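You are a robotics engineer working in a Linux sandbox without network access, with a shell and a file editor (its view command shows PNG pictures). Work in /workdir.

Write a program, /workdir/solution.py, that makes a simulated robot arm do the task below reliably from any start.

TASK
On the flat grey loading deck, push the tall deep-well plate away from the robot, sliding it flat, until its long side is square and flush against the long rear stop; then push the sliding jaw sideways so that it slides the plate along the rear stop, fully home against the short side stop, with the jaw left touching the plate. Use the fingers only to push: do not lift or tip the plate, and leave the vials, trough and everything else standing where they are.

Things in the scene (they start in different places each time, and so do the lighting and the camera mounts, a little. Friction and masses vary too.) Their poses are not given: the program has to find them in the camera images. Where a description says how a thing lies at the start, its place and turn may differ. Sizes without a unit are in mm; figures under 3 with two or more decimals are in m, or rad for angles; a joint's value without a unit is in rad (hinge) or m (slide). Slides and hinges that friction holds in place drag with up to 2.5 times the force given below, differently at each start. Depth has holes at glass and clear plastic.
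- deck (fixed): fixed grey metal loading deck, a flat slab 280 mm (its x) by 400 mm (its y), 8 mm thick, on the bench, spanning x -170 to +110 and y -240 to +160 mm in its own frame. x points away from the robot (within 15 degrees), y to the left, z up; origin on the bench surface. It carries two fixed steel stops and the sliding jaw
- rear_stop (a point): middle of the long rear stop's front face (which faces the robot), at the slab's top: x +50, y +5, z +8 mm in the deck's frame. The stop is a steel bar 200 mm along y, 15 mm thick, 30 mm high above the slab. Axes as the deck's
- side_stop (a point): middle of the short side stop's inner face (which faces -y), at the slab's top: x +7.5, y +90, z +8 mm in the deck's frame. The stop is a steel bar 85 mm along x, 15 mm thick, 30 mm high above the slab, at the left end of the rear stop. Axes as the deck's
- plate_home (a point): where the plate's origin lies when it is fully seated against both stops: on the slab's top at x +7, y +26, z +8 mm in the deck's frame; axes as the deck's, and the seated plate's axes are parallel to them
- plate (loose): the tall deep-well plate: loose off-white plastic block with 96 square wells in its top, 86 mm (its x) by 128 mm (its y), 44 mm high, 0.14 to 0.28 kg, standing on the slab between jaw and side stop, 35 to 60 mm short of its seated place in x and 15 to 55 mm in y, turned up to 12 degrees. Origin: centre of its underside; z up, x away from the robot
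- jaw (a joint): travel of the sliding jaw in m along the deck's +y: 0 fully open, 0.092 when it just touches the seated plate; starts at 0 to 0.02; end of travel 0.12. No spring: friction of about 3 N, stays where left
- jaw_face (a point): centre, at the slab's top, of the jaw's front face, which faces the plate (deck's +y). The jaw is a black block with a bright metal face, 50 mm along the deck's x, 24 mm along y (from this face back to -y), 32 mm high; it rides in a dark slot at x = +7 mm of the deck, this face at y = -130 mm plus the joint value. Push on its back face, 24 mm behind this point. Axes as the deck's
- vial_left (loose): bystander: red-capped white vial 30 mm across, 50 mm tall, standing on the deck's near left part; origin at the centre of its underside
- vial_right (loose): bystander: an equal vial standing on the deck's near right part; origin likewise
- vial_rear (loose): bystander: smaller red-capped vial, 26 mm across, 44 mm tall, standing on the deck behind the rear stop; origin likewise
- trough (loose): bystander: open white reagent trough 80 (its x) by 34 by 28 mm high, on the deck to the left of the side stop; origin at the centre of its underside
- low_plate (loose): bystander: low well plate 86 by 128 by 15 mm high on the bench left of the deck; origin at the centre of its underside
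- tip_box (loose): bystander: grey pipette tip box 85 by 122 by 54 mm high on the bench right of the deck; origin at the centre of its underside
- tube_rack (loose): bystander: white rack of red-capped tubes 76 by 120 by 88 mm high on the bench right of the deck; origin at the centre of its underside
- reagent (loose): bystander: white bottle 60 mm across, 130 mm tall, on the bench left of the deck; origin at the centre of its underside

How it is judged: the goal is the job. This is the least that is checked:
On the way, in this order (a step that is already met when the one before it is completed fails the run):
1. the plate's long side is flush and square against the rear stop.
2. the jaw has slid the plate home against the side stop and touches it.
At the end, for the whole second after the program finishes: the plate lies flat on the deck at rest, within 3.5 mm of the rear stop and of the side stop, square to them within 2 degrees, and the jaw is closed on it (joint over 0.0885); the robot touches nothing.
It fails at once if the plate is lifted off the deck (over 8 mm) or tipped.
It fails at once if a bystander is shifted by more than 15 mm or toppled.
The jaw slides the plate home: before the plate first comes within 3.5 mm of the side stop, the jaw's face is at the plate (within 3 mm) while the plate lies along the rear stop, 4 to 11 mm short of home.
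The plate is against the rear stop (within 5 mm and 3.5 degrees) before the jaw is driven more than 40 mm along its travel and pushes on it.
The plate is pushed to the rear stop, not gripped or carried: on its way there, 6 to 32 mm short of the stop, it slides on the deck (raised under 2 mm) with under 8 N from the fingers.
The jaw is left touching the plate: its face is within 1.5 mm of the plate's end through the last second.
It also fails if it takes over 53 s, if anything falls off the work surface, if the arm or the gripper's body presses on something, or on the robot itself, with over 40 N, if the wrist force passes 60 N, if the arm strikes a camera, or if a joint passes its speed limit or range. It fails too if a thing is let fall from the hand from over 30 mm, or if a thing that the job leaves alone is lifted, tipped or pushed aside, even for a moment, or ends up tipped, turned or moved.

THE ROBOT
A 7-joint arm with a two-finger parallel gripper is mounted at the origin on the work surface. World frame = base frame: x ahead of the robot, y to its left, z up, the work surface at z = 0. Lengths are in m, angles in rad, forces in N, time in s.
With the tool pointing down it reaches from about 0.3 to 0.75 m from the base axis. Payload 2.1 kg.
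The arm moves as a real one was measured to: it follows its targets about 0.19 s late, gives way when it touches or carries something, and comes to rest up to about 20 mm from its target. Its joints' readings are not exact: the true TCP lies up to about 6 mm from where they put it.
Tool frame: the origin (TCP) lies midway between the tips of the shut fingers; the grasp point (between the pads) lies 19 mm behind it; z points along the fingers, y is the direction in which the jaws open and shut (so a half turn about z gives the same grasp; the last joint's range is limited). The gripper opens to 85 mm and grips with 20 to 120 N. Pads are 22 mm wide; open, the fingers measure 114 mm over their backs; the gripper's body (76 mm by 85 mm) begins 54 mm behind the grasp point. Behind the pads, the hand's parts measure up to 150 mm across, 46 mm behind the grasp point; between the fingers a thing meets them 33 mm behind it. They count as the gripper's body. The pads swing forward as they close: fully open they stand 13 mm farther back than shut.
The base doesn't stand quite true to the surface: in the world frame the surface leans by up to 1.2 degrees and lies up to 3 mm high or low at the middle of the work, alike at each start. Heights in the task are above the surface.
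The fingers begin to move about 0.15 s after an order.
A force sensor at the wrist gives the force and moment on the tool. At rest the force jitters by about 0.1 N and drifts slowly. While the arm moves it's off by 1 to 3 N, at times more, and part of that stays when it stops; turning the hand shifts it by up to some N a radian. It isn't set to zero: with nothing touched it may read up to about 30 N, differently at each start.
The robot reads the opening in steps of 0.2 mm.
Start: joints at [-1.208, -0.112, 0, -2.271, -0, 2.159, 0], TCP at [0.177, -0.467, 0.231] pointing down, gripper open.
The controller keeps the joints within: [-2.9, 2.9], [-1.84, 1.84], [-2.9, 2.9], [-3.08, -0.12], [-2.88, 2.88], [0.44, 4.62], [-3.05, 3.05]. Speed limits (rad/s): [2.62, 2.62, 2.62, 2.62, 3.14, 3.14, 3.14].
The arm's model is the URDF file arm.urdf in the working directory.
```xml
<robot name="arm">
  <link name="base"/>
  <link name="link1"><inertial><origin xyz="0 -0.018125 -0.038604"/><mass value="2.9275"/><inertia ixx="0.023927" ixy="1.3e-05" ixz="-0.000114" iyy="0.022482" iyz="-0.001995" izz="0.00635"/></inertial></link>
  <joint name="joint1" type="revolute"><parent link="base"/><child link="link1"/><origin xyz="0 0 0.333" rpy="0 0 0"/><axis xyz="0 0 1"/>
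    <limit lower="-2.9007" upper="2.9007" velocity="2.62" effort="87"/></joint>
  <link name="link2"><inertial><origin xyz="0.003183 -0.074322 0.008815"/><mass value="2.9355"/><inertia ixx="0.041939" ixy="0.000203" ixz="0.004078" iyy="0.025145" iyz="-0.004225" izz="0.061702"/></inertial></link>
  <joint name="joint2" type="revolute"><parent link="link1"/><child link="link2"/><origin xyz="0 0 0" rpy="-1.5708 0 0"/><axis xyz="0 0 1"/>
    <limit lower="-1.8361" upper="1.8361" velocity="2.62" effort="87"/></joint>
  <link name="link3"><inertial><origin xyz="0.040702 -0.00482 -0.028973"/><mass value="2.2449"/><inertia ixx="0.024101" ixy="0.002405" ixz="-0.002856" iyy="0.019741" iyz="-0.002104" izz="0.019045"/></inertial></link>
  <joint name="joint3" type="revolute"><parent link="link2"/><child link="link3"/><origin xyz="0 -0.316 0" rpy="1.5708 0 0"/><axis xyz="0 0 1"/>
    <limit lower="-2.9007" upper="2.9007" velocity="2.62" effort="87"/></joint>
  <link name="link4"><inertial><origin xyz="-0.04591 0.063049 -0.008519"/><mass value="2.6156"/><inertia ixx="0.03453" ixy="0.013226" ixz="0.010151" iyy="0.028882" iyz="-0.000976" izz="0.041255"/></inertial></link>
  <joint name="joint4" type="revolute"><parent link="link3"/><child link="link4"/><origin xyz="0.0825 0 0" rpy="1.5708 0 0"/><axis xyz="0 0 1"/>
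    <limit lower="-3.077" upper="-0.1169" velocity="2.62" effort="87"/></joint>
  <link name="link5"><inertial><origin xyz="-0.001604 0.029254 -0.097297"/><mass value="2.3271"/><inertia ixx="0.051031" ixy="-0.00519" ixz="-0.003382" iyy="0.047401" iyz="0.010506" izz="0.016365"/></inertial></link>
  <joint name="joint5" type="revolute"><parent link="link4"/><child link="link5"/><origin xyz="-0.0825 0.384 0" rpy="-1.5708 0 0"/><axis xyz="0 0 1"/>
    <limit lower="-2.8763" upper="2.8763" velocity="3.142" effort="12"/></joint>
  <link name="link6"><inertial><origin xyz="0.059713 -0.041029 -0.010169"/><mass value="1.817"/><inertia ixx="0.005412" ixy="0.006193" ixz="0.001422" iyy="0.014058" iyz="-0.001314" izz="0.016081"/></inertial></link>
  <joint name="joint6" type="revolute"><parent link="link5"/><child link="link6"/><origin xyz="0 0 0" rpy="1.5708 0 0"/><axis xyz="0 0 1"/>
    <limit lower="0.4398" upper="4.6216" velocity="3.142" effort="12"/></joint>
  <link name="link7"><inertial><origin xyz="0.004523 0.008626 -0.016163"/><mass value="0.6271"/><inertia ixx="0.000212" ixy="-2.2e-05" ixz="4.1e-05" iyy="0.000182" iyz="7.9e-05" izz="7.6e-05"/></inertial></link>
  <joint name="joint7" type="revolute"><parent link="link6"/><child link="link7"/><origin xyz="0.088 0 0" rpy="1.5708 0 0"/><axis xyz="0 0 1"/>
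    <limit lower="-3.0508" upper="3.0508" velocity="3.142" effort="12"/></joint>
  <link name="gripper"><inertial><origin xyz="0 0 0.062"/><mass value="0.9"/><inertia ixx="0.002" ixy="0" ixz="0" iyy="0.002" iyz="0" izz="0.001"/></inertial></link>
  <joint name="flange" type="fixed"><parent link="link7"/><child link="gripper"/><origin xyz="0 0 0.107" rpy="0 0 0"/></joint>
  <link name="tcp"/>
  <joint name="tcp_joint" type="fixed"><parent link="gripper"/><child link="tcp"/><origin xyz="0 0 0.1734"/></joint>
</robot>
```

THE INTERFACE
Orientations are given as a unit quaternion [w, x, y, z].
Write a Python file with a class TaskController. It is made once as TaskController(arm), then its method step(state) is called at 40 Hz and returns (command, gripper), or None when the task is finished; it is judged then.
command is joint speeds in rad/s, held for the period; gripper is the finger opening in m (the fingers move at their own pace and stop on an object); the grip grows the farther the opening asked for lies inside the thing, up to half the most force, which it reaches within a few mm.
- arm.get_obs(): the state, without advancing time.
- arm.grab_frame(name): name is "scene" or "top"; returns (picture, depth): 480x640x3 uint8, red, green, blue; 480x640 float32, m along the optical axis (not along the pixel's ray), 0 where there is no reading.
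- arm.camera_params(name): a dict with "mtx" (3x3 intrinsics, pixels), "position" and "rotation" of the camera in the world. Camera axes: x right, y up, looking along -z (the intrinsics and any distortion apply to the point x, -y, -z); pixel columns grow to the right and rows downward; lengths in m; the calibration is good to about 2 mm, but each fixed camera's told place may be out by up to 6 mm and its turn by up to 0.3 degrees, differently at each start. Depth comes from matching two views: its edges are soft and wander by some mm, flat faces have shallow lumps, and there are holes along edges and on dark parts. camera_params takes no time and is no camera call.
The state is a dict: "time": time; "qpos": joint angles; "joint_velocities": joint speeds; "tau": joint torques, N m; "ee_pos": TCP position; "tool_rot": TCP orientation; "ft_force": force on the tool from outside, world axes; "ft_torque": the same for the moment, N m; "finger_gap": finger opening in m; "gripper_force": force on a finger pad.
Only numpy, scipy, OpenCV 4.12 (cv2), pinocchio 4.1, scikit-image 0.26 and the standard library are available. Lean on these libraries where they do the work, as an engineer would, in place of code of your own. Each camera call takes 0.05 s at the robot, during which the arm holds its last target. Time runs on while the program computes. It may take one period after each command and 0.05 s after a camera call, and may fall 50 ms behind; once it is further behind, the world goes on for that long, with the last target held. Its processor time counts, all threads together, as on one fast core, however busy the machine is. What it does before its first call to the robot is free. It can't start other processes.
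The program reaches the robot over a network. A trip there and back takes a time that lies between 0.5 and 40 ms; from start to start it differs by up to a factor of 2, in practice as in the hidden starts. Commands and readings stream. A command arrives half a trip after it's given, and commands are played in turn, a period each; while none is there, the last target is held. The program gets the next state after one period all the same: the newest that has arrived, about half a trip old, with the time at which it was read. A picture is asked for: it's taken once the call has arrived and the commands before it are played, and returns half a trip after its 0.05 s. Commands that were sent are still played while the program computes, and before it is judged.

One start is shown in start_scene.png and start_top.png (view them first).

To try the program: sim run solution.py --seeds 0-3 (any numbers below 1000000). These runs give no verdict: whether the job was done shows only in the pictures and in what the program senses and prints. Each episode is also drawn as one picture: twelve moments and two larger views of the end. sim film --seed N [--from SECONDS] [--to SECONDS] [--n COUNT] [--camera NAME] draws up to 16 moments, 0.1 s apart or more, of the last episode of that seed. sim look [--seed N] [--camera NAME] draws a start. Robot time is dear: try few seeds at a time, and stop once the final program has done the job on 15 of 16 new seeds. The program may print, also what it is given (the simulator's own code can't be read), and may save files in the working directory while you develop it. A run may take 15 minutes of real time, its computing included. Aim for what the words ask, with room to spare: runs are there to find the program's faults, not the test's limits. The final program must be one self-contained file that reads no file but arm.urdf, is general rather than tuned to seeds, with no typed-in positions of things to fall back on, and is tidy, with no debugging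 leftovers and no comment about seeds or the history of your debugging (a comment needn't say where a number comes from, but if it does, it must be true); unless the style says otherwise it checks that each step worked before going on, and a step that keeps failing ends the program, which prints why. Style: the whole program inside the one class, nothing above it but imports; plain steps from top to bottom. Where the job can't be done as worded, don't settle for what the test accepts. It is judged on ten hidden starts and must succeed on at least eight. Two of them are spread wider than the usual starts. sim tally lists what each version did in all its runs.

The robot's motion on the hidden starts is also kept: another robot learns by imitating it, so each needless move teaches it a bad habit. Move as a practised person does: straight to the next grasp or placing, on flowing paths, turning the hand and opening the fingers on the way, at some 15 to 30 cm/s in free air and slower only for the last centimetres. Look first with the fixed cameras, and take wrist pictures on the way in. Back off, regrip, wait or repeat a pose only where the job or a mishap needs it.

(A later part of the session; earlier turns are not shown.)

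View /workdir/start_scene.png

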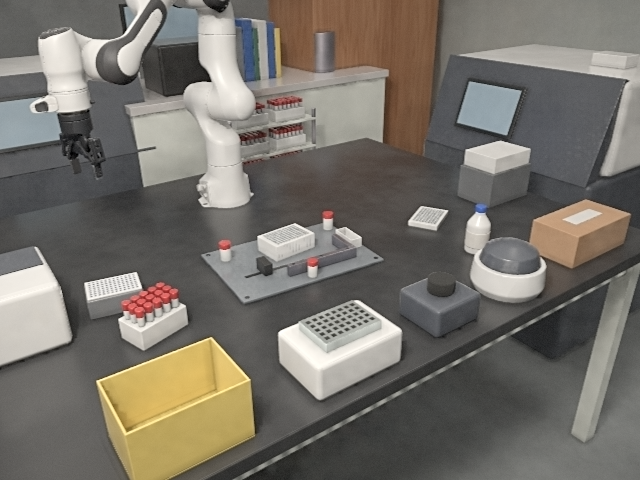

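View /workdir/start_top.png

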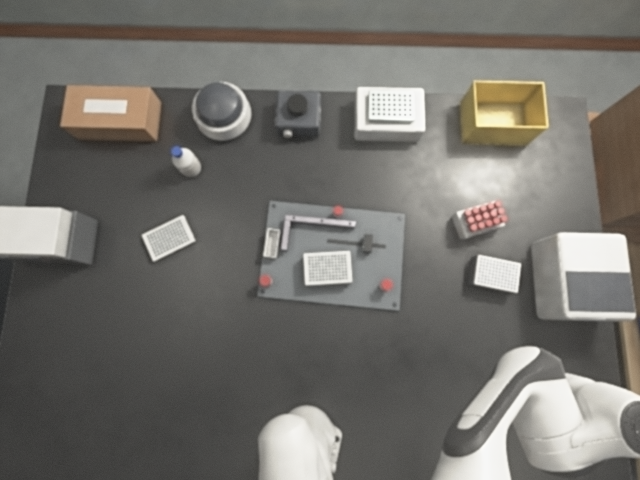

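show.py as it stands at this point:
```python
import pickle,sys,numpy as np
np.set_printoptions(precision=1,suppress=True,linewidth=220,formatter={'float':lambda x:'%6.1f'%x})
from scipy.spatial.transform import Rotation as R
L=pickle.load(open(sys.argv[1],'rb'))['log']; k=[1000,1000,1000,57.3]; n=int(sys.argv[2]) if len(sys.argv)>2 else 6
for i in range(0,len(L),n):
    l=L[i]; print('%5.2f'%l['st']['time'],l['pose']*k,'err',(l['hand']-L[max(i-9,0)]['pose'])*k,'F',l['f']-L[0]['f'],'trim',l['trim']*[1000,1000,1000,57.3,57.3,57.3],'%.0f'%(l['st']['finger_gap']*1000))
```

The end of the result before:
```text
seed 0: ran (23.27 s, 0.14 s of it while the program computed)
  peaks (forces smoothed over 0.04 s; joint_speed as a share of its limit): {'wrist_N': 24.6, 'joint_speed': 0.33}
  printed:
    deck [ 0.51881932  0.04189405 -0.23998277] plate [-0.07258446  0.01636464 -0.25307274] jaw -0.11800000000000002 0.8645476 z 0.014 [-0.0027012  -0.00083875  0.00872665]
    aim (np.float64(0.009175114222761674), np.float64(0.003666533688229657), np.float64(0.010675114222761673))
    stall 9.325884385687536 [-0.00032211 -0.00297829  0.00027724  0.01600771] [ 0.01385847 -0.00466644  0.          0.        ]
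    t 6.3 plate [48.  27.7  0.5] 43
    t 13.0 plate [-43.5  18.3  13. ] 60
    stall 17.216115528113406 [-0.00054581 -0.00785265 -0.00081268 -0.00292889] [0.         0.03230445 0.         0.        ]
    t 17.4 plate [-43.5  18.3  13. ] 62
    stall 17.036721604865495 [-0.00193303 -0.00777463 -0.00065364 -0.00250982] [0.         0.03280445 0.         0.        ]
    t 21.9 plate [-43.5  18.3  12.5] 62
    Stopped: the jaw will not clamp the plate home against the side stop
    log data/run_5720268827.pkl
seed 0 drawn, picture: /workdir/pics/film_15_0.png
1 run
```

View /workdir/pics/film_15_0.png

```bash
cd /workdir; python show.py data/run_5720268827.pkl 4 | head -135
```

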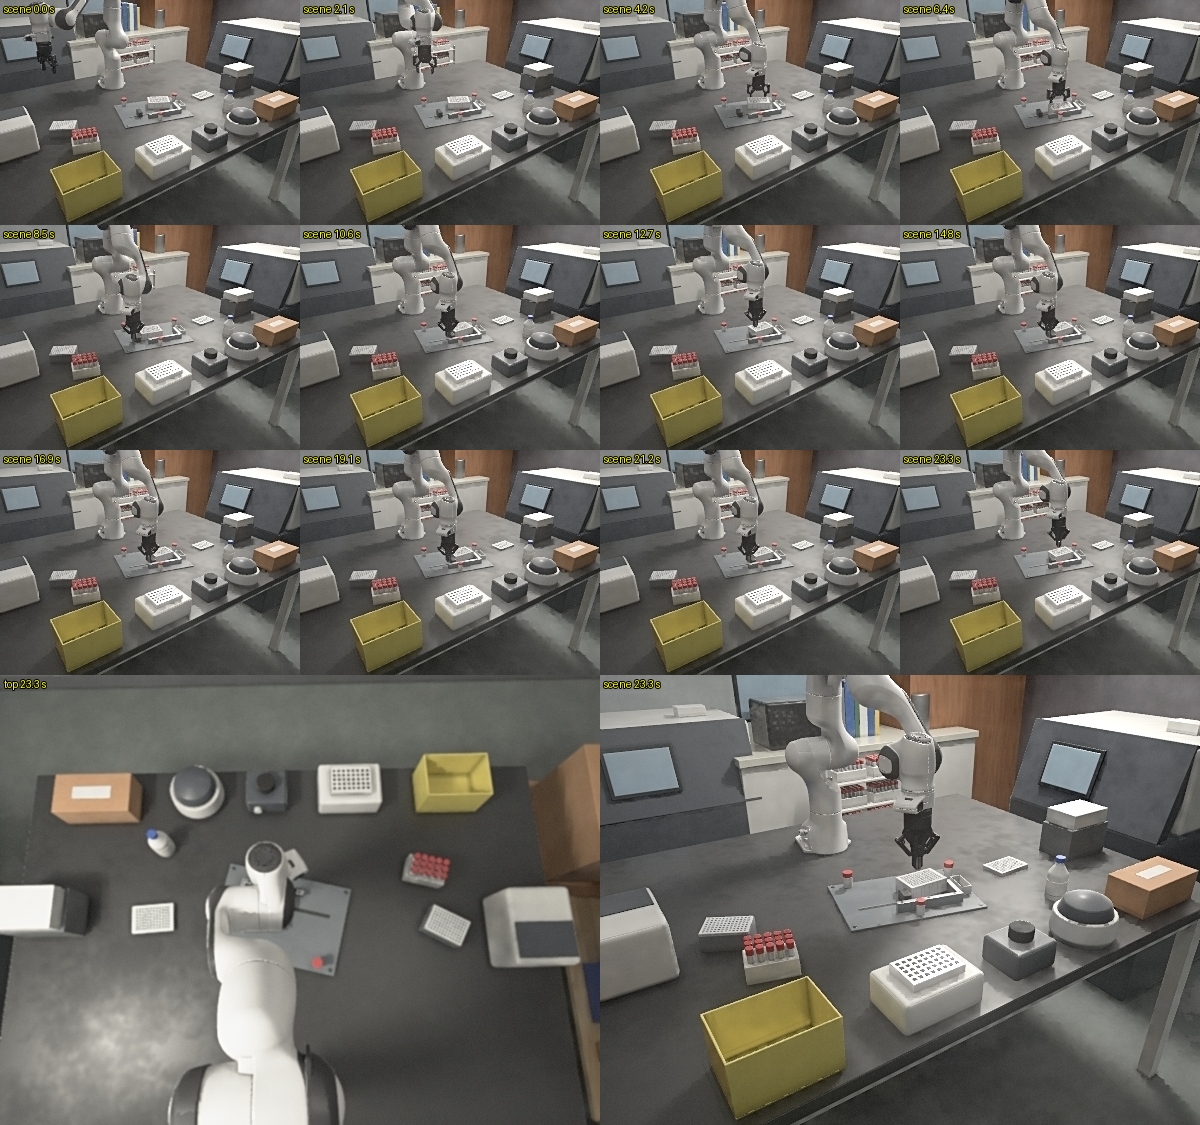

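```text
 0.22 [-210.6 -574.0  223.9  -55.4] err [  -0.2   -1.5    0.1   -0.1] F [   0.0    0.0    0.0] trim [  -0.0    0.0   -0.0   -0.0   -0.0   -0.0] 85
 0.32 [-209.9 -567.9  223.4  -55.0] err [  -0.2   -1.5    0.1   -0.1] F [   0.1   -0.2    0.0] trim [   0.0   -0.0    0.0   -0.1   -0.0    0.0] 85
 0.42 [-209.0 -560.1  222.7  -54.4] err [   0.0   -1.2    0.0   -0.1] F [  -0.6   -0.5    0.1] trim [   0.0    0.0    0.0   -0.1   -0.1    0.0] 82
 0.52 [-207.2 -543.9  221.2  -53.3] err [   0.5   -3.5   -0.9   -0.1] F [   0.0   -0.5   -0.3] trim [   0.1    0.6    0.1   -0.2   -0.1    0.0] 75
 0.62 [-204.7 -521.8  219.1  -51.9] err [   1.7   -3.3   -2.8    0.0] F [  -0.9   -1.0   -0.3] trim [   0.2    1.5    0.4   -0.3   -0.1    0.1] 75
 0.72 [-201.7 -494.9  216.5  -50.1] err [   3.1   -5.7   -4.5    0.2] F [  -1.1   -2.5    0.1] trim [   0.2    2.9    0.9   -0.5   -0.2    0.1] 75
 0.82 [-198.6 -467.3  213.8  -48.2] err [   5.2   -6.6   -5.3    0.6] F [  -2.2   -2.1    0.6] trim [   0.1    4.7    1.6   -0.6   -0.3    0.1] 75
 0.92 [-195.5 -439.6  211.1  -46.3] err [   7.1   -6.4   -4.9    0.9] F [  -0.3   -1.7   -2.1] trim [  -0.3    6.9    2.3   -0.8   -0.4    0.0] 75
 1.02 [-192.4 -412.0  208.3  -44.5] err [   8.6   -3.4   -3.4    0.9] F [   1.6    0.3   -0.4] trim [  -0.9    8.9    2.9   -1.0   -0.5   -0.1] 75
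 1.12 [-189.3 -384.4  205.4  -42.6] err [   8.7    1.1   -1.5    0.9] F [  -1.1    0.6    0.1] trim [  -1.8   10.2    3.1   -1.2   -0.6   -0.1] 75
 1.22 [-186.2 -356.7  202.5  -40.8] err [   7.5    5.2    0.2    0.9] F [   1.2    1.0   -1.2] trim [  -2.7   11.0    3.1   -1.3   -0.7   -0.2] 75
 1.32 [-183.1 -329.1  199.4  -38.9] err [   5.5    8.2    1.3    0.8] F [  -2.0   -0.6   -0.6] trim [  -3.6   11.1    2.8   -1.4   -0.8   -0.2] 75
 1.42 [-180.0 -301.5  196.3  -37.1] err [   3.2   10.1    1.8    0.6] F [  -0.9   -0.2   -1.4] trim [  -4.1   10.9    2.4   -1.5   -0.9   -0.3] 75
 1.52 [-176.9 -273.9  193.1  -35.2] err [   1.1   11.3    1.7    0.5] F [   0.2    1.6   -0.5] trim [  -4.4   10.3    2.1   -1.5   -1.0   -0.3] 75
 1.62 [-173.8 -246.3  189.7  -33.4] err [  -0.7   12.1    1.5    0.4] F [  -1.3    1.0    0.9] trim [  -4.5    9.6    1.7   -1.5   -1.0   -0.3] 75
 1.72 [-170.7 -218.8  186.3  -31.5] err [  -2.3   12.6    1.3    0.3] F [  -0.2    1.9   -0.1] trim [  -4.3    8.7    1.3   -1.5   -1.0   -0.3] 75
 1.82 [-167.6 -191.2  182.6  -29.7] err [  -3.3   12.4    1.3    0.3] F [  -1.0    0.2   -1.1] trim [  -4.0    7.7    1.0   -1.5   -1.0   -0.2] 75
 1.92 [-164.5 -163.7  178.8  -27.8] err [  -4.0   11.8    1.3    0.3] F [   0.9   -0.0    0.8] trim [  -3.5    6.8    0.7   -1.4   -1.0   -0.2] 75
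 2.02 [-161.5 -136.2  174.7  -26.0] err [  -4.5   11.2    1.6    0.3] F [   0.0   -0.5    0.1] trim [  -2.9    6.0    0.3   -1.3   -1.0   -0.2] 75
 2.12 [-158.4 -108.8  170.4  -24.1] err [  -5.4   10.3    2.6    0.3] F [  -1.2   -0.7    1.4] trim [  -2.2    5.2   -0.2   -1.2   -0.9   -0.2] 75
 2.22 [-155.3  -81.4  165.7  -22.3] err [  -6.4    9.3    3.3    0.3] F [  -1.5   -1.6    1.0] trim [  -1.3    4.6   -0.8   -1.1   -0.8   -0.1] 75
 2.32 [-152.2  -54.1  160.5  -20.4] err [  -8.4    8.0    2.2    0.4] F [  -1.7    1.5    2.3] trim [  -0.2    4.0   -1.4   -1.0   -0.6   -0.1] 75
 2.42 [-149.2  -27.0  154.6  -18.6] err [ -10.2    6.4    1.2    0.4] F [  -0.5    0.2   -0.2] trim [   1.3    3.6   -1.8   -0.9   -0.4   -0.1] 75
 2.52 [-146.2   -0.1  147.4  -16.8] err [ -10.6    4.6    1.4    0.5] F [  -1.8   -1.2   -0.6] trim [   3.1    3.5   -2.1   -0.8   -0.2   -0.1] 75
 2.62 [-143.3   25.6  136.9  -15.1] err [  -9.7    3.1    2.3    0.5] F [  -0.9   -0.9   -0.3] trim [   4.7    3.5   -2.6   -0.8   -0.0   -0.1] 75
 2.72 [-142.3   34.4  112.8  -14.5] err [  -7.9    2.0    3.3    0.5] F [  -0.4    1.9   -1.3] trim [   6.3    3.8   -3.3   -0.7    0.1   -0.1] 75
 2.82 [-142.3   34.4   85.1  -14.5] err [  -5.4    0.6    3.4    0.4] F [  -0.3    1.7    1.3] trim [   7.5    4.3   -4.2   -0.7    0.3   -0.1] 75
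 2.92 [-142.3   34.4   62.0  -14.5] err [  -2.0    1.5    5.4    0.3] F [   1.1    1.7    1.2] trim [   8.1    4.6   -5.7   -0.7    0.5   -0.1] 75
 3.02 [-142.3   34.4   44.7  -14.5] err [   1.1    5.9    6.5    0.6] F [  -0.8   -3.3    2.2] trim [   7.9    3.8   -7.7   -0.7    0.6   -0.2] 75
 3.12 [-142.3   34.4   32.1  -14.5] err [   2.0    6.2    2.9    0.5] F [   0.5    0.2   -1.1] trim [   7.4    3.0   -9.3   -0.6    0.7   -0.3] 75
 3.22 [-142.3   34.4   22.9  -14.5] err [   0.8    5.2   -3.5    0.5] F [  -0.7   -1.9   -0.0] trim [   7.0    2.2   -9.8   -0.6    0.7   -0.4] 75
 3.32 [-142.3   34.4   16.1  -14.5] err [  -0.5    4.0   -8.9    0.4] F [   0.8   -2.0   -1.2] trim [   6.9    1.6   -9.2   -0.5    0.5   -0.4] 75
 3.42 [-142.3   34.4   10.1  -14.5] err [  -0.7    3.2  -11.6    0.3] F [  -1.7   -0.8   -0.1] trim [   6.9    1.0   -8.0   -0.5    0.4   -0.5] 75
 3.52 [-142.3   34.4    7.0  -14.5] err [  -0.1    2.9  -11.6    0.2] F [  -0.4    0.2   -1.0] trim [   6.8    0.6   -6.5   -0.4    0.2   -0.5] 75
 3.62 [-140.7   34.0    7.0  -14.5] err [   0.8    2.8   -9.7    0.1] F [  -0.9   -0.5   -0.8] trim [   6.6    0.2   -5.1   -0.3    0.0   -0.5] 75
 3.72 [-135.0   32.5    7.0  -14.5] err [   1.4    2.5   -7.4    0.1] F [  -1.0   -0.3   -0.4] trim [   6.4   -0.1   -4.0   -0.2   -0.1   -0.6] 75
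 3.82 [-129.2   31.0    7.0  -14.5] err [   2.2    2.3   -6.5   -0.1] F [  -0.5    0.0   -0.2] trim [   6.1   -0.5   -3.0   -0.2   -0.2   -0.6] 75
 3.92 [-123.5   29.4    7.0  -14.2] err [   1.2    2.7   -5.0   -0.5] F [  -0.7   -0.1   -1.0] trim [   5.9   -0.8   -2.2   -0.1   -0.3   -0.5] 75
 4.02 [-117.8   27.5    7.0  -13.2] err [   1.2    2.9   -2.9   -0.9] F [  -1.4    0.4    0.3] trim [   5.7   -1.2   -1.6   -0.1   -0.3   -0.4] 75
 4.12 [-112.2   25.6    7.0  -12.1] err [   1.6    2.6   -1.1   -0.6] F [  -0.5   -0.8   -0.1] trim [   5.4   -1.6   -1.4   -0.1   -0.3   -0.3] 75
 4.22 [-106.6   23.7    7.0  -11.1] err [   1.8    2.2   -0.1   -0.8] F [  -0.6   -0.9    0.4] trim [   5.2   -2.0   -1.3   -0.1   -0.2   -0.1] 75
 4.32 [-101.0   21.8    7.0  -10.1] err [   1.8    1.6    0.2   -0.8] F [  -1.0   -0.2   -0.1] trim [   5.0   -2.3   -1.4   -0.1   -0.1    0.1] 75
 4.42 [ -95.4   20.0    7.0   -9.0] err [   2.2    1.3    0.2   -0.7] F [  -2.2   -0.2    0.3] trim [   4.9   -2.5   -1.4   -0.1    0.0    0.2] 75
 4.52 [ -89.7   18.1    7.0   -8.0] err [   2.8    1.2    0.1   -0.5] F [  -1.2   -0.2   -0.2] trim [   4.7   -2.8   -1.4   -0.1    0.2    0.3] 75
 4.62 [ -84.1   16.2    7.0   -6.9] err [   3.0    1.0    0.0   -0.4] F [  -1.2   -0.8    0.4] trim [   4.6   -3.0   -1.4   -0.1    0.3    0.4] 75
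 4.72 [ -78.5   14.3    7.0   -5.9] err [   3.0    0.7    0.0   -0.2] F [  -1.4   -0.8    0.2] trim [   4.4   -3.2   -1.4   -0.1    0.5    0.5] 75
 4.82 [ -72.9   12.4    7.0   -4.8] err [   3.0    0.5    0.0   -0.1] F [  -1.2   -0.5   -0.3] trim [   4.3   -3.4   -1.5   -0.1    0.6    0.6] 75
 4.92 [ -67.3   10.5    7.0   -3.8] err [   3.0    0.2    0.0   -0.0] F [  -0.9   -0.2    0.6] trim [   4.2   -3.6   -1.5   -0.1    0.8    0.6] 75
 5.02 [ -61.7    8.6    7.0   -2.7] err [   3.0   -0.0    0.0    0.1] F [  -0.6   -0.9    0.1] trim [   4.1   -3.7   -1.5   -0.1    0.8    0.7] 75
 5.12 [ -56.7    6.9    7.0   -1.8] err [   3.1   -0.2    0.1    0.1] F [  -2.2   -0.5   -0.1] trim [   4.1   -3.8   -1.5   -0.1    0.9    0.7] 75
 5.22 [ -53.0    5.7    7.0   -1.1] err [   3.1   -0.4    0.1    0.1] F [  -0.3   -1.1    0.5] trim [   4.0   -3.9   -1.5   -0.1    1.0    0.7] 75
 5.32 [ -50.4    4.8    7.0   -0.6] err [   3.1   -0.5    0.1    0.1] F [  -0.9   -0.6   -0.5] trim [   4.0   -3.9   -1.5   -0.1    1.0    0.7] 75
 5.42 [ -48.3    4.1    7.0   -0.2] err [   3.5   -0.7   -0.0    0.1] F [  -1.5   -0.1   -0.4] trim [   3.9   -4.0   -1.5   -0.0    1.1    0.7] 75
 5.52 [ -46.4    3.5    7.0    0.0] err [   2.1   -0.9   -0.2    0.3] F [  -4.0   -1.4    2.8] trim [   3.9   -4.0   -1.5   -0.0    1.1    0.7] 75
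 5.62 [ -44.5    2.8    7.0    0.0] err [   0.4   -1.0   -0.1    0.4] F [  -4.4   -0.7    2.6] trim [   4.0   -3.9   -1.5    0.0    1.1    0.7] 75
 5.72 [ -42.6    2.2    7.0    0.0] err [  -1.1   -1.0    0.0    0.4] F [  -4.6   -0.9    2.4] trim [   4.1   -3.8   -1.5    0.1    1.0    0.6] 75
 5.82 [ -40.7    1.6    7.0    0.0] err [  -2.8   -0.9    0.1    0.6] F [  -5.4   -0.8    2.9] trim [   4.2   -3.6   -1.5    0.1    1.0    0.5] 75
 5.92 [ -38.8    0.9    7.0    0.0] err [  -4.5   -0.9    0.1    0.7] F [  -6.2   -0.9    3.5] trim [   4.4   -3.3   -1.5    0.1    0.9    0.4] 75
 6.02 [ -36.9    0.3    7.0    0.0] err [  -6.3   -0.9    0.2    0.8] F [  -7.8   -0.1    4.0] trim [   4.6   -3.0   -1.5    0.2    0.8    0.3] 75
 6.12 [ -35.0   -0.4    7.0    0.0] err [  -8.1   -0.4    0.2    0.9] F [  -8.6   -0.3    4.2] trim [   4.8   -2.6   -1.5    0.2    0.7    0.2] 75
 6.22 [ -33.1   -1.0    7.0    0.0] err [  -9.9    0.2    0.3    0.9] F [  -9.5   -0.5    4.6] trim [   5.0   -2.2   -1.6    0.2    0.5    0.1] 75
 6.32 [ -33.1   -1.0    7.0    0.0] err [ -11.8    0.9    0.3    0.9] F [ -10.3   -0.3    4.9] trim [   5.3   -1.9   -1.6    0.3    0.4   -0.1] 75
 6.49 [ -36.0   -0.0    7.2    0.0] err [ -13.7    1.5    0.3    0.9] F [ -10.9   -0.4    5.1] trim [   7.2   -2.6   -1.6    0.3    0.2   -0.2] 75
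 6.59 [ -43.5    2.5   11.2    0.0] err [ -14.2    1.7    0.3    0.8] F [ -11.2   -0.4    5.2] trim [   9.2   -3.3   -1.7    0.4    0.1   -0.3] 75
 6.69 [ -50.0    4.7   24.3    0.0] err [ -12.6    1.2    0.2    0.8] F [ -11.1   -0.8    5.4] trim [  11.0   -4.0   -1.7    0.4   -0.1   -0.5] 75
 6.79 [ -52.1    5.4   45.1    0.0] err [  -6.0   -1.0   -2.0    0.8] F [  -8.3   -1.0    0.7] trim [  12.1   -4.1   -1.4    0.4   -0.2   -0.6] 75
 6.89 [ -48.6   -5.1   68.3    0.0] err [   1.5   -3.4  -10.5    0.8] F [  -5.7   -1.2   -0.7] trim [  12.1   -3.6    0.1    0.4   -0.4   -0.7] 75
 6.99 [ -40.5  -29.1   79.6    0.0] err [   5.1   -4.3  -20.0    0.7] F [  -6.1    1.2   -1.9] trim [  11.6   -2.9    3.4    0.5   -0.5   -0.8] 72
 7.09 [ -31.6  -55.3   83.9    0.0] err [   5.5   -1.0  -25.2    0.4] F [  -8.6    3.4    0.8] trim [  10.9   -2.6    7.8    0.5   -0.7   -0.9] 57
 7.19 [ -22.7  -81.8   85.0    0.0] err [   4.9    8.3  -16.9    0.1] F [  -6.9    3.6    3.9] trim [  10.1   -4.1   11.4    0.5   -0.9   -0.9] 42
 7.29 [ -13.8 -108.3   83.2    0.0] err [   8.1    9.3   -2.2   -0.3] F [  -5.5    3.7    2.5] trim [   8.9   -6.3   12.7    0.5   -0.9   -0.9] 27
 7.39 [  -5.4 -133.3   76.5    0.0] err [  10.4    7.1   10.2   -0.6] F [  -9.5    8.9   14.6] trim [   7.2   -8.1   11.8    0.5   -0.7   -0.8] 12
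 7.49 [   0.7 -151.3   65.3    0.0] err [  10.8    9.3   21.2   -0.7] F [  -0.9    1.7    4.0] trim [   5.4  -10.1    9.0    0.4   -0.4   -0.8] 0
 7.59 [   4.2 -161.5   52.7    0.0] err [   6.9    1.0   23.0   -1.1] F [  -0.6   -1.3    0.8] trim [   4.1  -11.5    5.3    0.3   -0.1   -0.6] 0
 7.69 [   5.8 -166.5   41.4    0.0] err [   2.1   -8.8   20.9   -1.5] F [  -2.3   -2.2    1.6] trim [   3.8  -11.3    1.6    0.2    0.1   -0.4] 0
 7.79 [   6.6 -168.7   32.6    0.0] err [  -0.2  -14.3   15.9   -1.7] F [  -0.8   -1.5    0.7] trim [   4.2   -9.8   -1.5    0.1    0.2   -0.2] 0
 7.89 [   6.9 -169.6   25.9    0.0] err [  -1.0  -13.9    8.8   -1.6] F [  -0.2   -0.4    0.6] trim [   4.8   -7.9   -3.6    0.1    0.2    0.1] 0
 7.99 [   7.0 -169.9   20.1    0.0] err [  -0.9  -10.7    1.7   -1.3] F [  -2.1   -1.9   -0.8] trim [   5.4   -6.3   -4.6   -0.0    0.2    0.3] 0
 8.09 [   7.0 -170.0   17.0    0.0] err [  -0.3   -7.9   -3.5   -0.9] F [  -1.2   -0.2   -0.0] trim [   5.8   -5.1   -4.5   -0.1    0.1    0.5] 0
 8.19 [   7.0 -168.0   17.0    0.0] err [   0.6   -5.7   -5.5   -0.6] F [  -1.1    0.2   -0.1] trim [   5.8   -4.8   -4.0   -0.1    0.0    0.6] 0
 8.29 [   7.0 -162.6   17.0    0.0] err [   1.4   -4.1   -5.8   -0.3] F [  -0.4   -0.4   -0.7] trim [   5.7   -4.8   -3.2   -0.2   -0.1    0.6] 0
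 8.39 [   7.0 -156.6   17.0    0.0] err [   2.0   -3.5   -5.8   -0.1] F [  -1.1   -1.3    0.6] trim [   5.4   -4.7   -2.4   -0.3   -0.2    0.7] 0
 8.49 [   7.0 -150.6   17.0    0.0] err [   2.8   -5.1   -5.5    0.4] F [  -2.0   -6.4    0.2] trim [   5.0   -4.6   -1.5   -0.3   -0.2    0.6] -0
 8.59 [   7.0 -144.6   17.0    0.0] err [   2.8  -10.9   -5.5    0.7] F [  -1.4   -7.3   -0.0] trim [   4.6   -4.5   -0.7   -0.3   -0.3    0.5] -0
 8.69 [   7.0 -138.6   17.0    0.0] err [   2.9  -15.9   -5.5    0.9] F [  -1.9   -8.0    0.6] trim [   4.2   -4.4    0.2   -0.3   -0.4    0.4] -0
 8.79 [   7.0 -132.6   17.0    0.0] err [   2.9  -18.4   -5.5    0.8] F [  -1.5   -7.8    0.6] trim [   3.8   -4.3    1.1   -0.3   -0.5    0.3] -0
 8.89 [   7.0 -126.6   17.0    0.0] err [   3.0  -18.7   -5.5    0.8] F [  -2.4   -9.9    0.3] trim [   3.4   -4.2    1.9   -0.3   -0.6    0.2] -0
 8.99 [   7.0 -120.6   17.0    0.0] err [   3.0  -18.3   -5.5    0.7] F [  -1.5   -9.0    0.1] trim [   2.9   -4.1    2.8   -0.3   -0.7    0.1] -0
 9.09 [   7.0 -114.6   17.0    0.0] err [   3.0  -17.9   -5.5    0.6] F [  -1.7   -8.9   -0.7] trim [   2.5   -4.0    3.7   -0.3   -0.7   -0.0] -0
 9.19 [   7.0 -108.6   17.0    0.0] err [   3.0  -17.8   -5.4    0.5] F [  -0.4   -8.7   -2.0] trim [   2.1   -3.9    4.5   -0.3   -0.8   -0.1] -0
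 9.29 [   7.0 -102.6   17.0    0.0] err [   3.0  -17.8   -5.4    0.4] F [  -0.0   -8.1   -3.1] trim [   1.6   -3.8    5.4   -0.3   -0.9   -0.2] -0
 9.39 [   7.0  -96.6   17.0    0.0] err [   3.0  -17.9   -5.4    0.3] F [  -0.5   -8.4   -3.1] trim [   1.2   -3.7    6.3   -0.3   -0.9   -0.2] -0
 9.49 [   7.0  -90.6   17.0    0.0] err [   3.0  -18.1   -5.4    0.2] F [   0.3   -8.2   -4.6] trim [   0.7   -3.6    7.1   -0.3   -1.0   -0.3] -0
 9.59 [   7.0  -84.8   17.0    0.0] err [   3.0  -18.3   -5.3    0.2] F [   2.8   -8.1   -5.8] trim [   0.3   -3.4    8.0   -0.3   -1.0   -0.3] -0
 9.69 [   7.0  -80.2   17.0    0.0] err [   3.0  -18.5   -5.2    0.1] F [   2.8   -7.9   -6.5] trim [  -0.1   -3.3    8.8   -0.2   -1.0   -0.3] -0
 9.79 [   7.0  -76.8   17.0    0.0] err [   3.0  -18.8   -5.1    0.1] F [   2.1   -7.6   -6.2] trim [  -0.6   -3.2    9.6   -0.2   -1.0   -0.3] -0
 9.89 [   7.0  -74.3   17.0    0.0] err [   2.9  -18.7   -4.9    0.1] F [   1.7   -7.9   -6.5] trim [  -1.0   -3.1   10.4   -0.2   -1.0   -0.3] -0
 9.99 [   7.0  -72.3   17.0    0.0] err [   2.8  -18.5   -4.7    0.1] F [   1.6   -6.9   -6.6] trim [  -1.4   -3.0   11.2   -0.1   -0.9   -0.3] -0
10.09 [   7.0  -70.2   17.0    0.0] err [   2.7  -18.5   -4.3    0.1] F [   2.0   -7.5   -6.2] trim [  -1.8   -2.9   11.9   -0.1   -0.9   -0.3] -0
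10.19 [   7.0  -68.2   17.0    0.0] err [   2.6  -18.6   -4.1    0.1] F [   1.4   -6.9   -6.1] trim [  -2.2   -2.8   12.6   -0.1   -0.9   -0.4] -0
10.29 [   7.0  -66.2   17.0    0.0] err [   2.5  -18.8   -3.8    0.1] F [   1.3   -8.1   -6.0] trim [  -2.6   -2.7   13.2   -0.1   -0.8   -0.4] -0
10.39 [   7.0  -64.2   17.0    0.0] err [   2.5  -19.0   -3.5    0.1] F [   1.1   -7.5   -6.5] trim [  -2.9   -2.7   13.8   -0.0   -0.8   -0.4] -0
10.49 [   7.0  -62.2   17.0    0.0] err [   2.4  -19.1   -3.2    0.1] F [   1.2   -8.1   -6.4] trim [  -3.3   -2.6   14.3    0.0   -0.7   -0.4] -0
10.59 [   7.0  -60.2   17.0    0.0] err [   2.3  -19.1   -2.8    0.1] F [   0.9   -7.5   -5.8] trim [  -3.6   -2.5   14.8    0.0   -0.6   -0.4] -0
10.69 [   7.0  -58.2   17.0    0.0] err [   2.2  -19.0   -2.5    0.1] F [   1.2   -7.8   -5.5] trim [  -3.9   -2.4   15.3    0.1   -0.6   -0.5] -0
10.79 [   7.0  -56.2   17.0    0.0] err [   2.2  -19.9   -2.2    0.1] F [   0.3   -8.9   -6.4] trim [  -4.3   -2.3   15.7    0.1   -0.5   -0.5] -0
10.89 [   7.0  -54.2   17.0    0.0] err [   2.1  -21.8   -2.2    0.0] F [   0.9   -9.4   -6.9] trim [  -4.6   -2.3   16.0    0.1   -0.4   -0.5] -0
10.99 [   7.0  -52.2   17.0    0.0] err [   2.1  -23.7   -2.2   -0.0] F [   1.0  -10.6   -7.1] trim [  -4.9   -2.2   16.4    0.2   -0.3   -0.5] -0
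11.09 [   7.0  -50.2   17.0    0.0] err [   2.1  -25.7   -2.2   -0.1] F [   1.5  -11.2   -6.9] trim [  -5.2   -2.1   16.8    0.2   -0.3   -0.5] -0
11.19 [   7.0  -48.2   17.0    0.0] err [   2.0  -27.6   -2.2   -0.2] F [   1.8  -11.9   -7.4] trim [  -5.5   -2.0   17.2    0.3   -0.2   -0.4] -0
11.29 [   7.0  -46.2   17.0    0.0] err [   2.0  -29.6   -2.1   -0.2] F [   2.3  -12.9   -8.0] trim [  -5.8   -2.0   17.6    0.3   -0.1   -0.4] -0
11.39 [   7.0  -44.2   17.0    0.0] err [   1.9  -31.5   -2.1   -0.2] F [   3.2  -13.6   -9.2] trim [  -6.0   -1.9   18.0    0.4   -0.0   -0.4] -0
11.49 [   7.0  -42.2   17.0    0.0] err [   1.9  -33.4   -2.0   -0.3] F [   3.8  -14.2  -10.8] trim [  -6.3   -1.8   18.4    0.4    0.0   -0.3] -0
11.59 [   7.0  -40.2   17.0    0.0] err [   1.9  -35.4   -2.0   -0.3] F [   4.6  -14.8  -11.9] trim [  -6.6   -1.8   18.8    0.5    0.1   -0.3] -0
11.69 [   7.0  -38.2   17.0    0.0] err [   1.8  -37.3   -1.9   -0.3] F [   4.4  -15.8  -11.9] trim [  -6.9   -1.7   19.2    0.6    0.1   -0.2] -0
11.79 [   7.0  -37.1   17.0    0.0] err [   1.7  -39.2   -1.8   -0.3] F [   5.1  -16.4  -13.4] trim [  -7.1   -1.6   19.5    0.7    0.2   -0.2] -0
11.89 [   7.0  -37.0   17.0    0.0] err [   1.7  -41.2   -1.7   -0.3] F [   5.6  -17.1  -13.6] trim [  -7.4   -1.6   19.9    0.7    0.2   -0.2] -0
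11.99 [   7.0  -37.0   17.0    0.0] err [   1.6  -42.7   -1.6   -0.3] F [   5.3  -16.7  -13.1] trim [  -7.6   -1.5   20.2    0.8    0.2   -0.1] -0
12.09 [   7.0  -38.7   17.1    0.0] err [   1.6  -43.0   -1.5   -0.3] F [   5.3  -16.6  -12.8] trim [  -6.7    3.2   20.6    0.9    0.2   -0.1] -0
12.19 [   7.0  -45.2   20.6    0.0] err [   1.5  -42.9   -1.4   -0.3] F [   5.7  -17.9  -14.1] trim [  -5.4    9.6   20.9    1.0    0.3   -0.0] -0
12.29 [   7.0  -51.5   32.4    0.0] err [   1.5  -42.1   -1.4   -0.3] F [   5.2  -18.0  -14.0] trim [  -4.1   15.8   21.2    1.1    0.3    0.0] -0
12.39 [   7.0  -55.3   51.3    0.0] err [   1.2  -36.6   -2.7   -0.3] F [   4.0  -17.5  -14.5] trim [  -3.0   21.3   21.7    1.2    0.2    0.1] -0
12.49 [   7.0  -56.7   68.3    0.0] err [   0.1  -29.2   -8.3   -0.2] F [  -1.5  -10.6   -6.5] trim [  -2.0   25.7   23.2    1.2    0.1    0.1] -0
12.59 [   7.0  -57.0   79.5    0.0] err [   1.4  -12.1   -8.4    0.2] F [  -1.3   -1.2   -1.9] trim [  -1.4   28.5   25.3    1.3   -0.0    0.1] -0
12.69 [   7.0  -57.0   84.5    0.0] err [   3.3   12.5    0.9    0.8] F [  -0.9   -0.7    0.1] trim [  -1.9   28.0   26.4    1.2   -0.1   -0.0] 0
12.79 [   7.0  -57.0   85.0    0.0] err [   2.4   28.1   14.2    1.3] F [  -2.9    1.5    1.1] trim [  -2.7   26.7   25.4    1.1   -0.0   -0.2] 0
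12.89 [   7.0  -57.0   85.0    0.0] err [   1.6   31.9   24.5    1.4] F [  -1.5   -0.6    1.4] trim [  -3.0   26.7   22.3    1.0    0.1   -0.4] 0
13.06 [   7.0  -57.8   85.0    0.0] err [  -0.2   28.8   27.7    1.1] F [  -0.6   -0.6    0.6] trim [  -3.7   24.6   18.1    0.9    0.3   -0.6] 0
13.16 [   7.0  -63.8   85.0    0.0] err [  -3.6   27.2   23.7    0.9] F [  -0.5   -0.5    0.4] trim [  -4.3   20.5   14.3    0.8    0.4   -0.7] 0
13.26 [   7.0  -75.8   85.0    0.0] err [  -6.0   25.0   19.8    0.7] F [  -1.1    0.6    0.1] trim [  -4.5   16.5   11.0    0.7    0.5   -0.8] 0
13.36 [   7.0  -93.8   85.0    0.0] err [  -7.3   22.4   16.1   -0.0] F [  -0.1    0.6   -0.4] trim [  -4.4   12.7    8.3    0.6    0.4   -0.9] 0
13.46 [   7.0  -97.7   67.7    0.0] err [  -7.5   19.6   12.8   -0.9] F [  -1.2    1.4    1.5] trim [  -4.1    8.9    6.2    0.5    0.3   -0.8] 0
13.56 [   7.0  -97.7   51.6    0.0] err [  -5.9   17.2    9.2   -1.3] F [  -1.2   -0.8    0.8] trim [  -3.9    5.4    4.5    0.3    0.2   -0.6] 0
13.66 [   7.0  -97.7   39.8    0.0] err [  -3.8   10.5   12.1   -1.6] F [  -0.8   -2.3    1.0] trim [  -3.9    3.0    2.5    0.2    0.1   -0.4] 0
13.76 [   7.0  -97.7   31.2    0.0] err [  -3.9    3.2   13.8   -1.6] F [  -0.7   -1.8    0.7] trim [  -3.5    2.1   -0.2    0.1    0.1   -0.2] 0
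```

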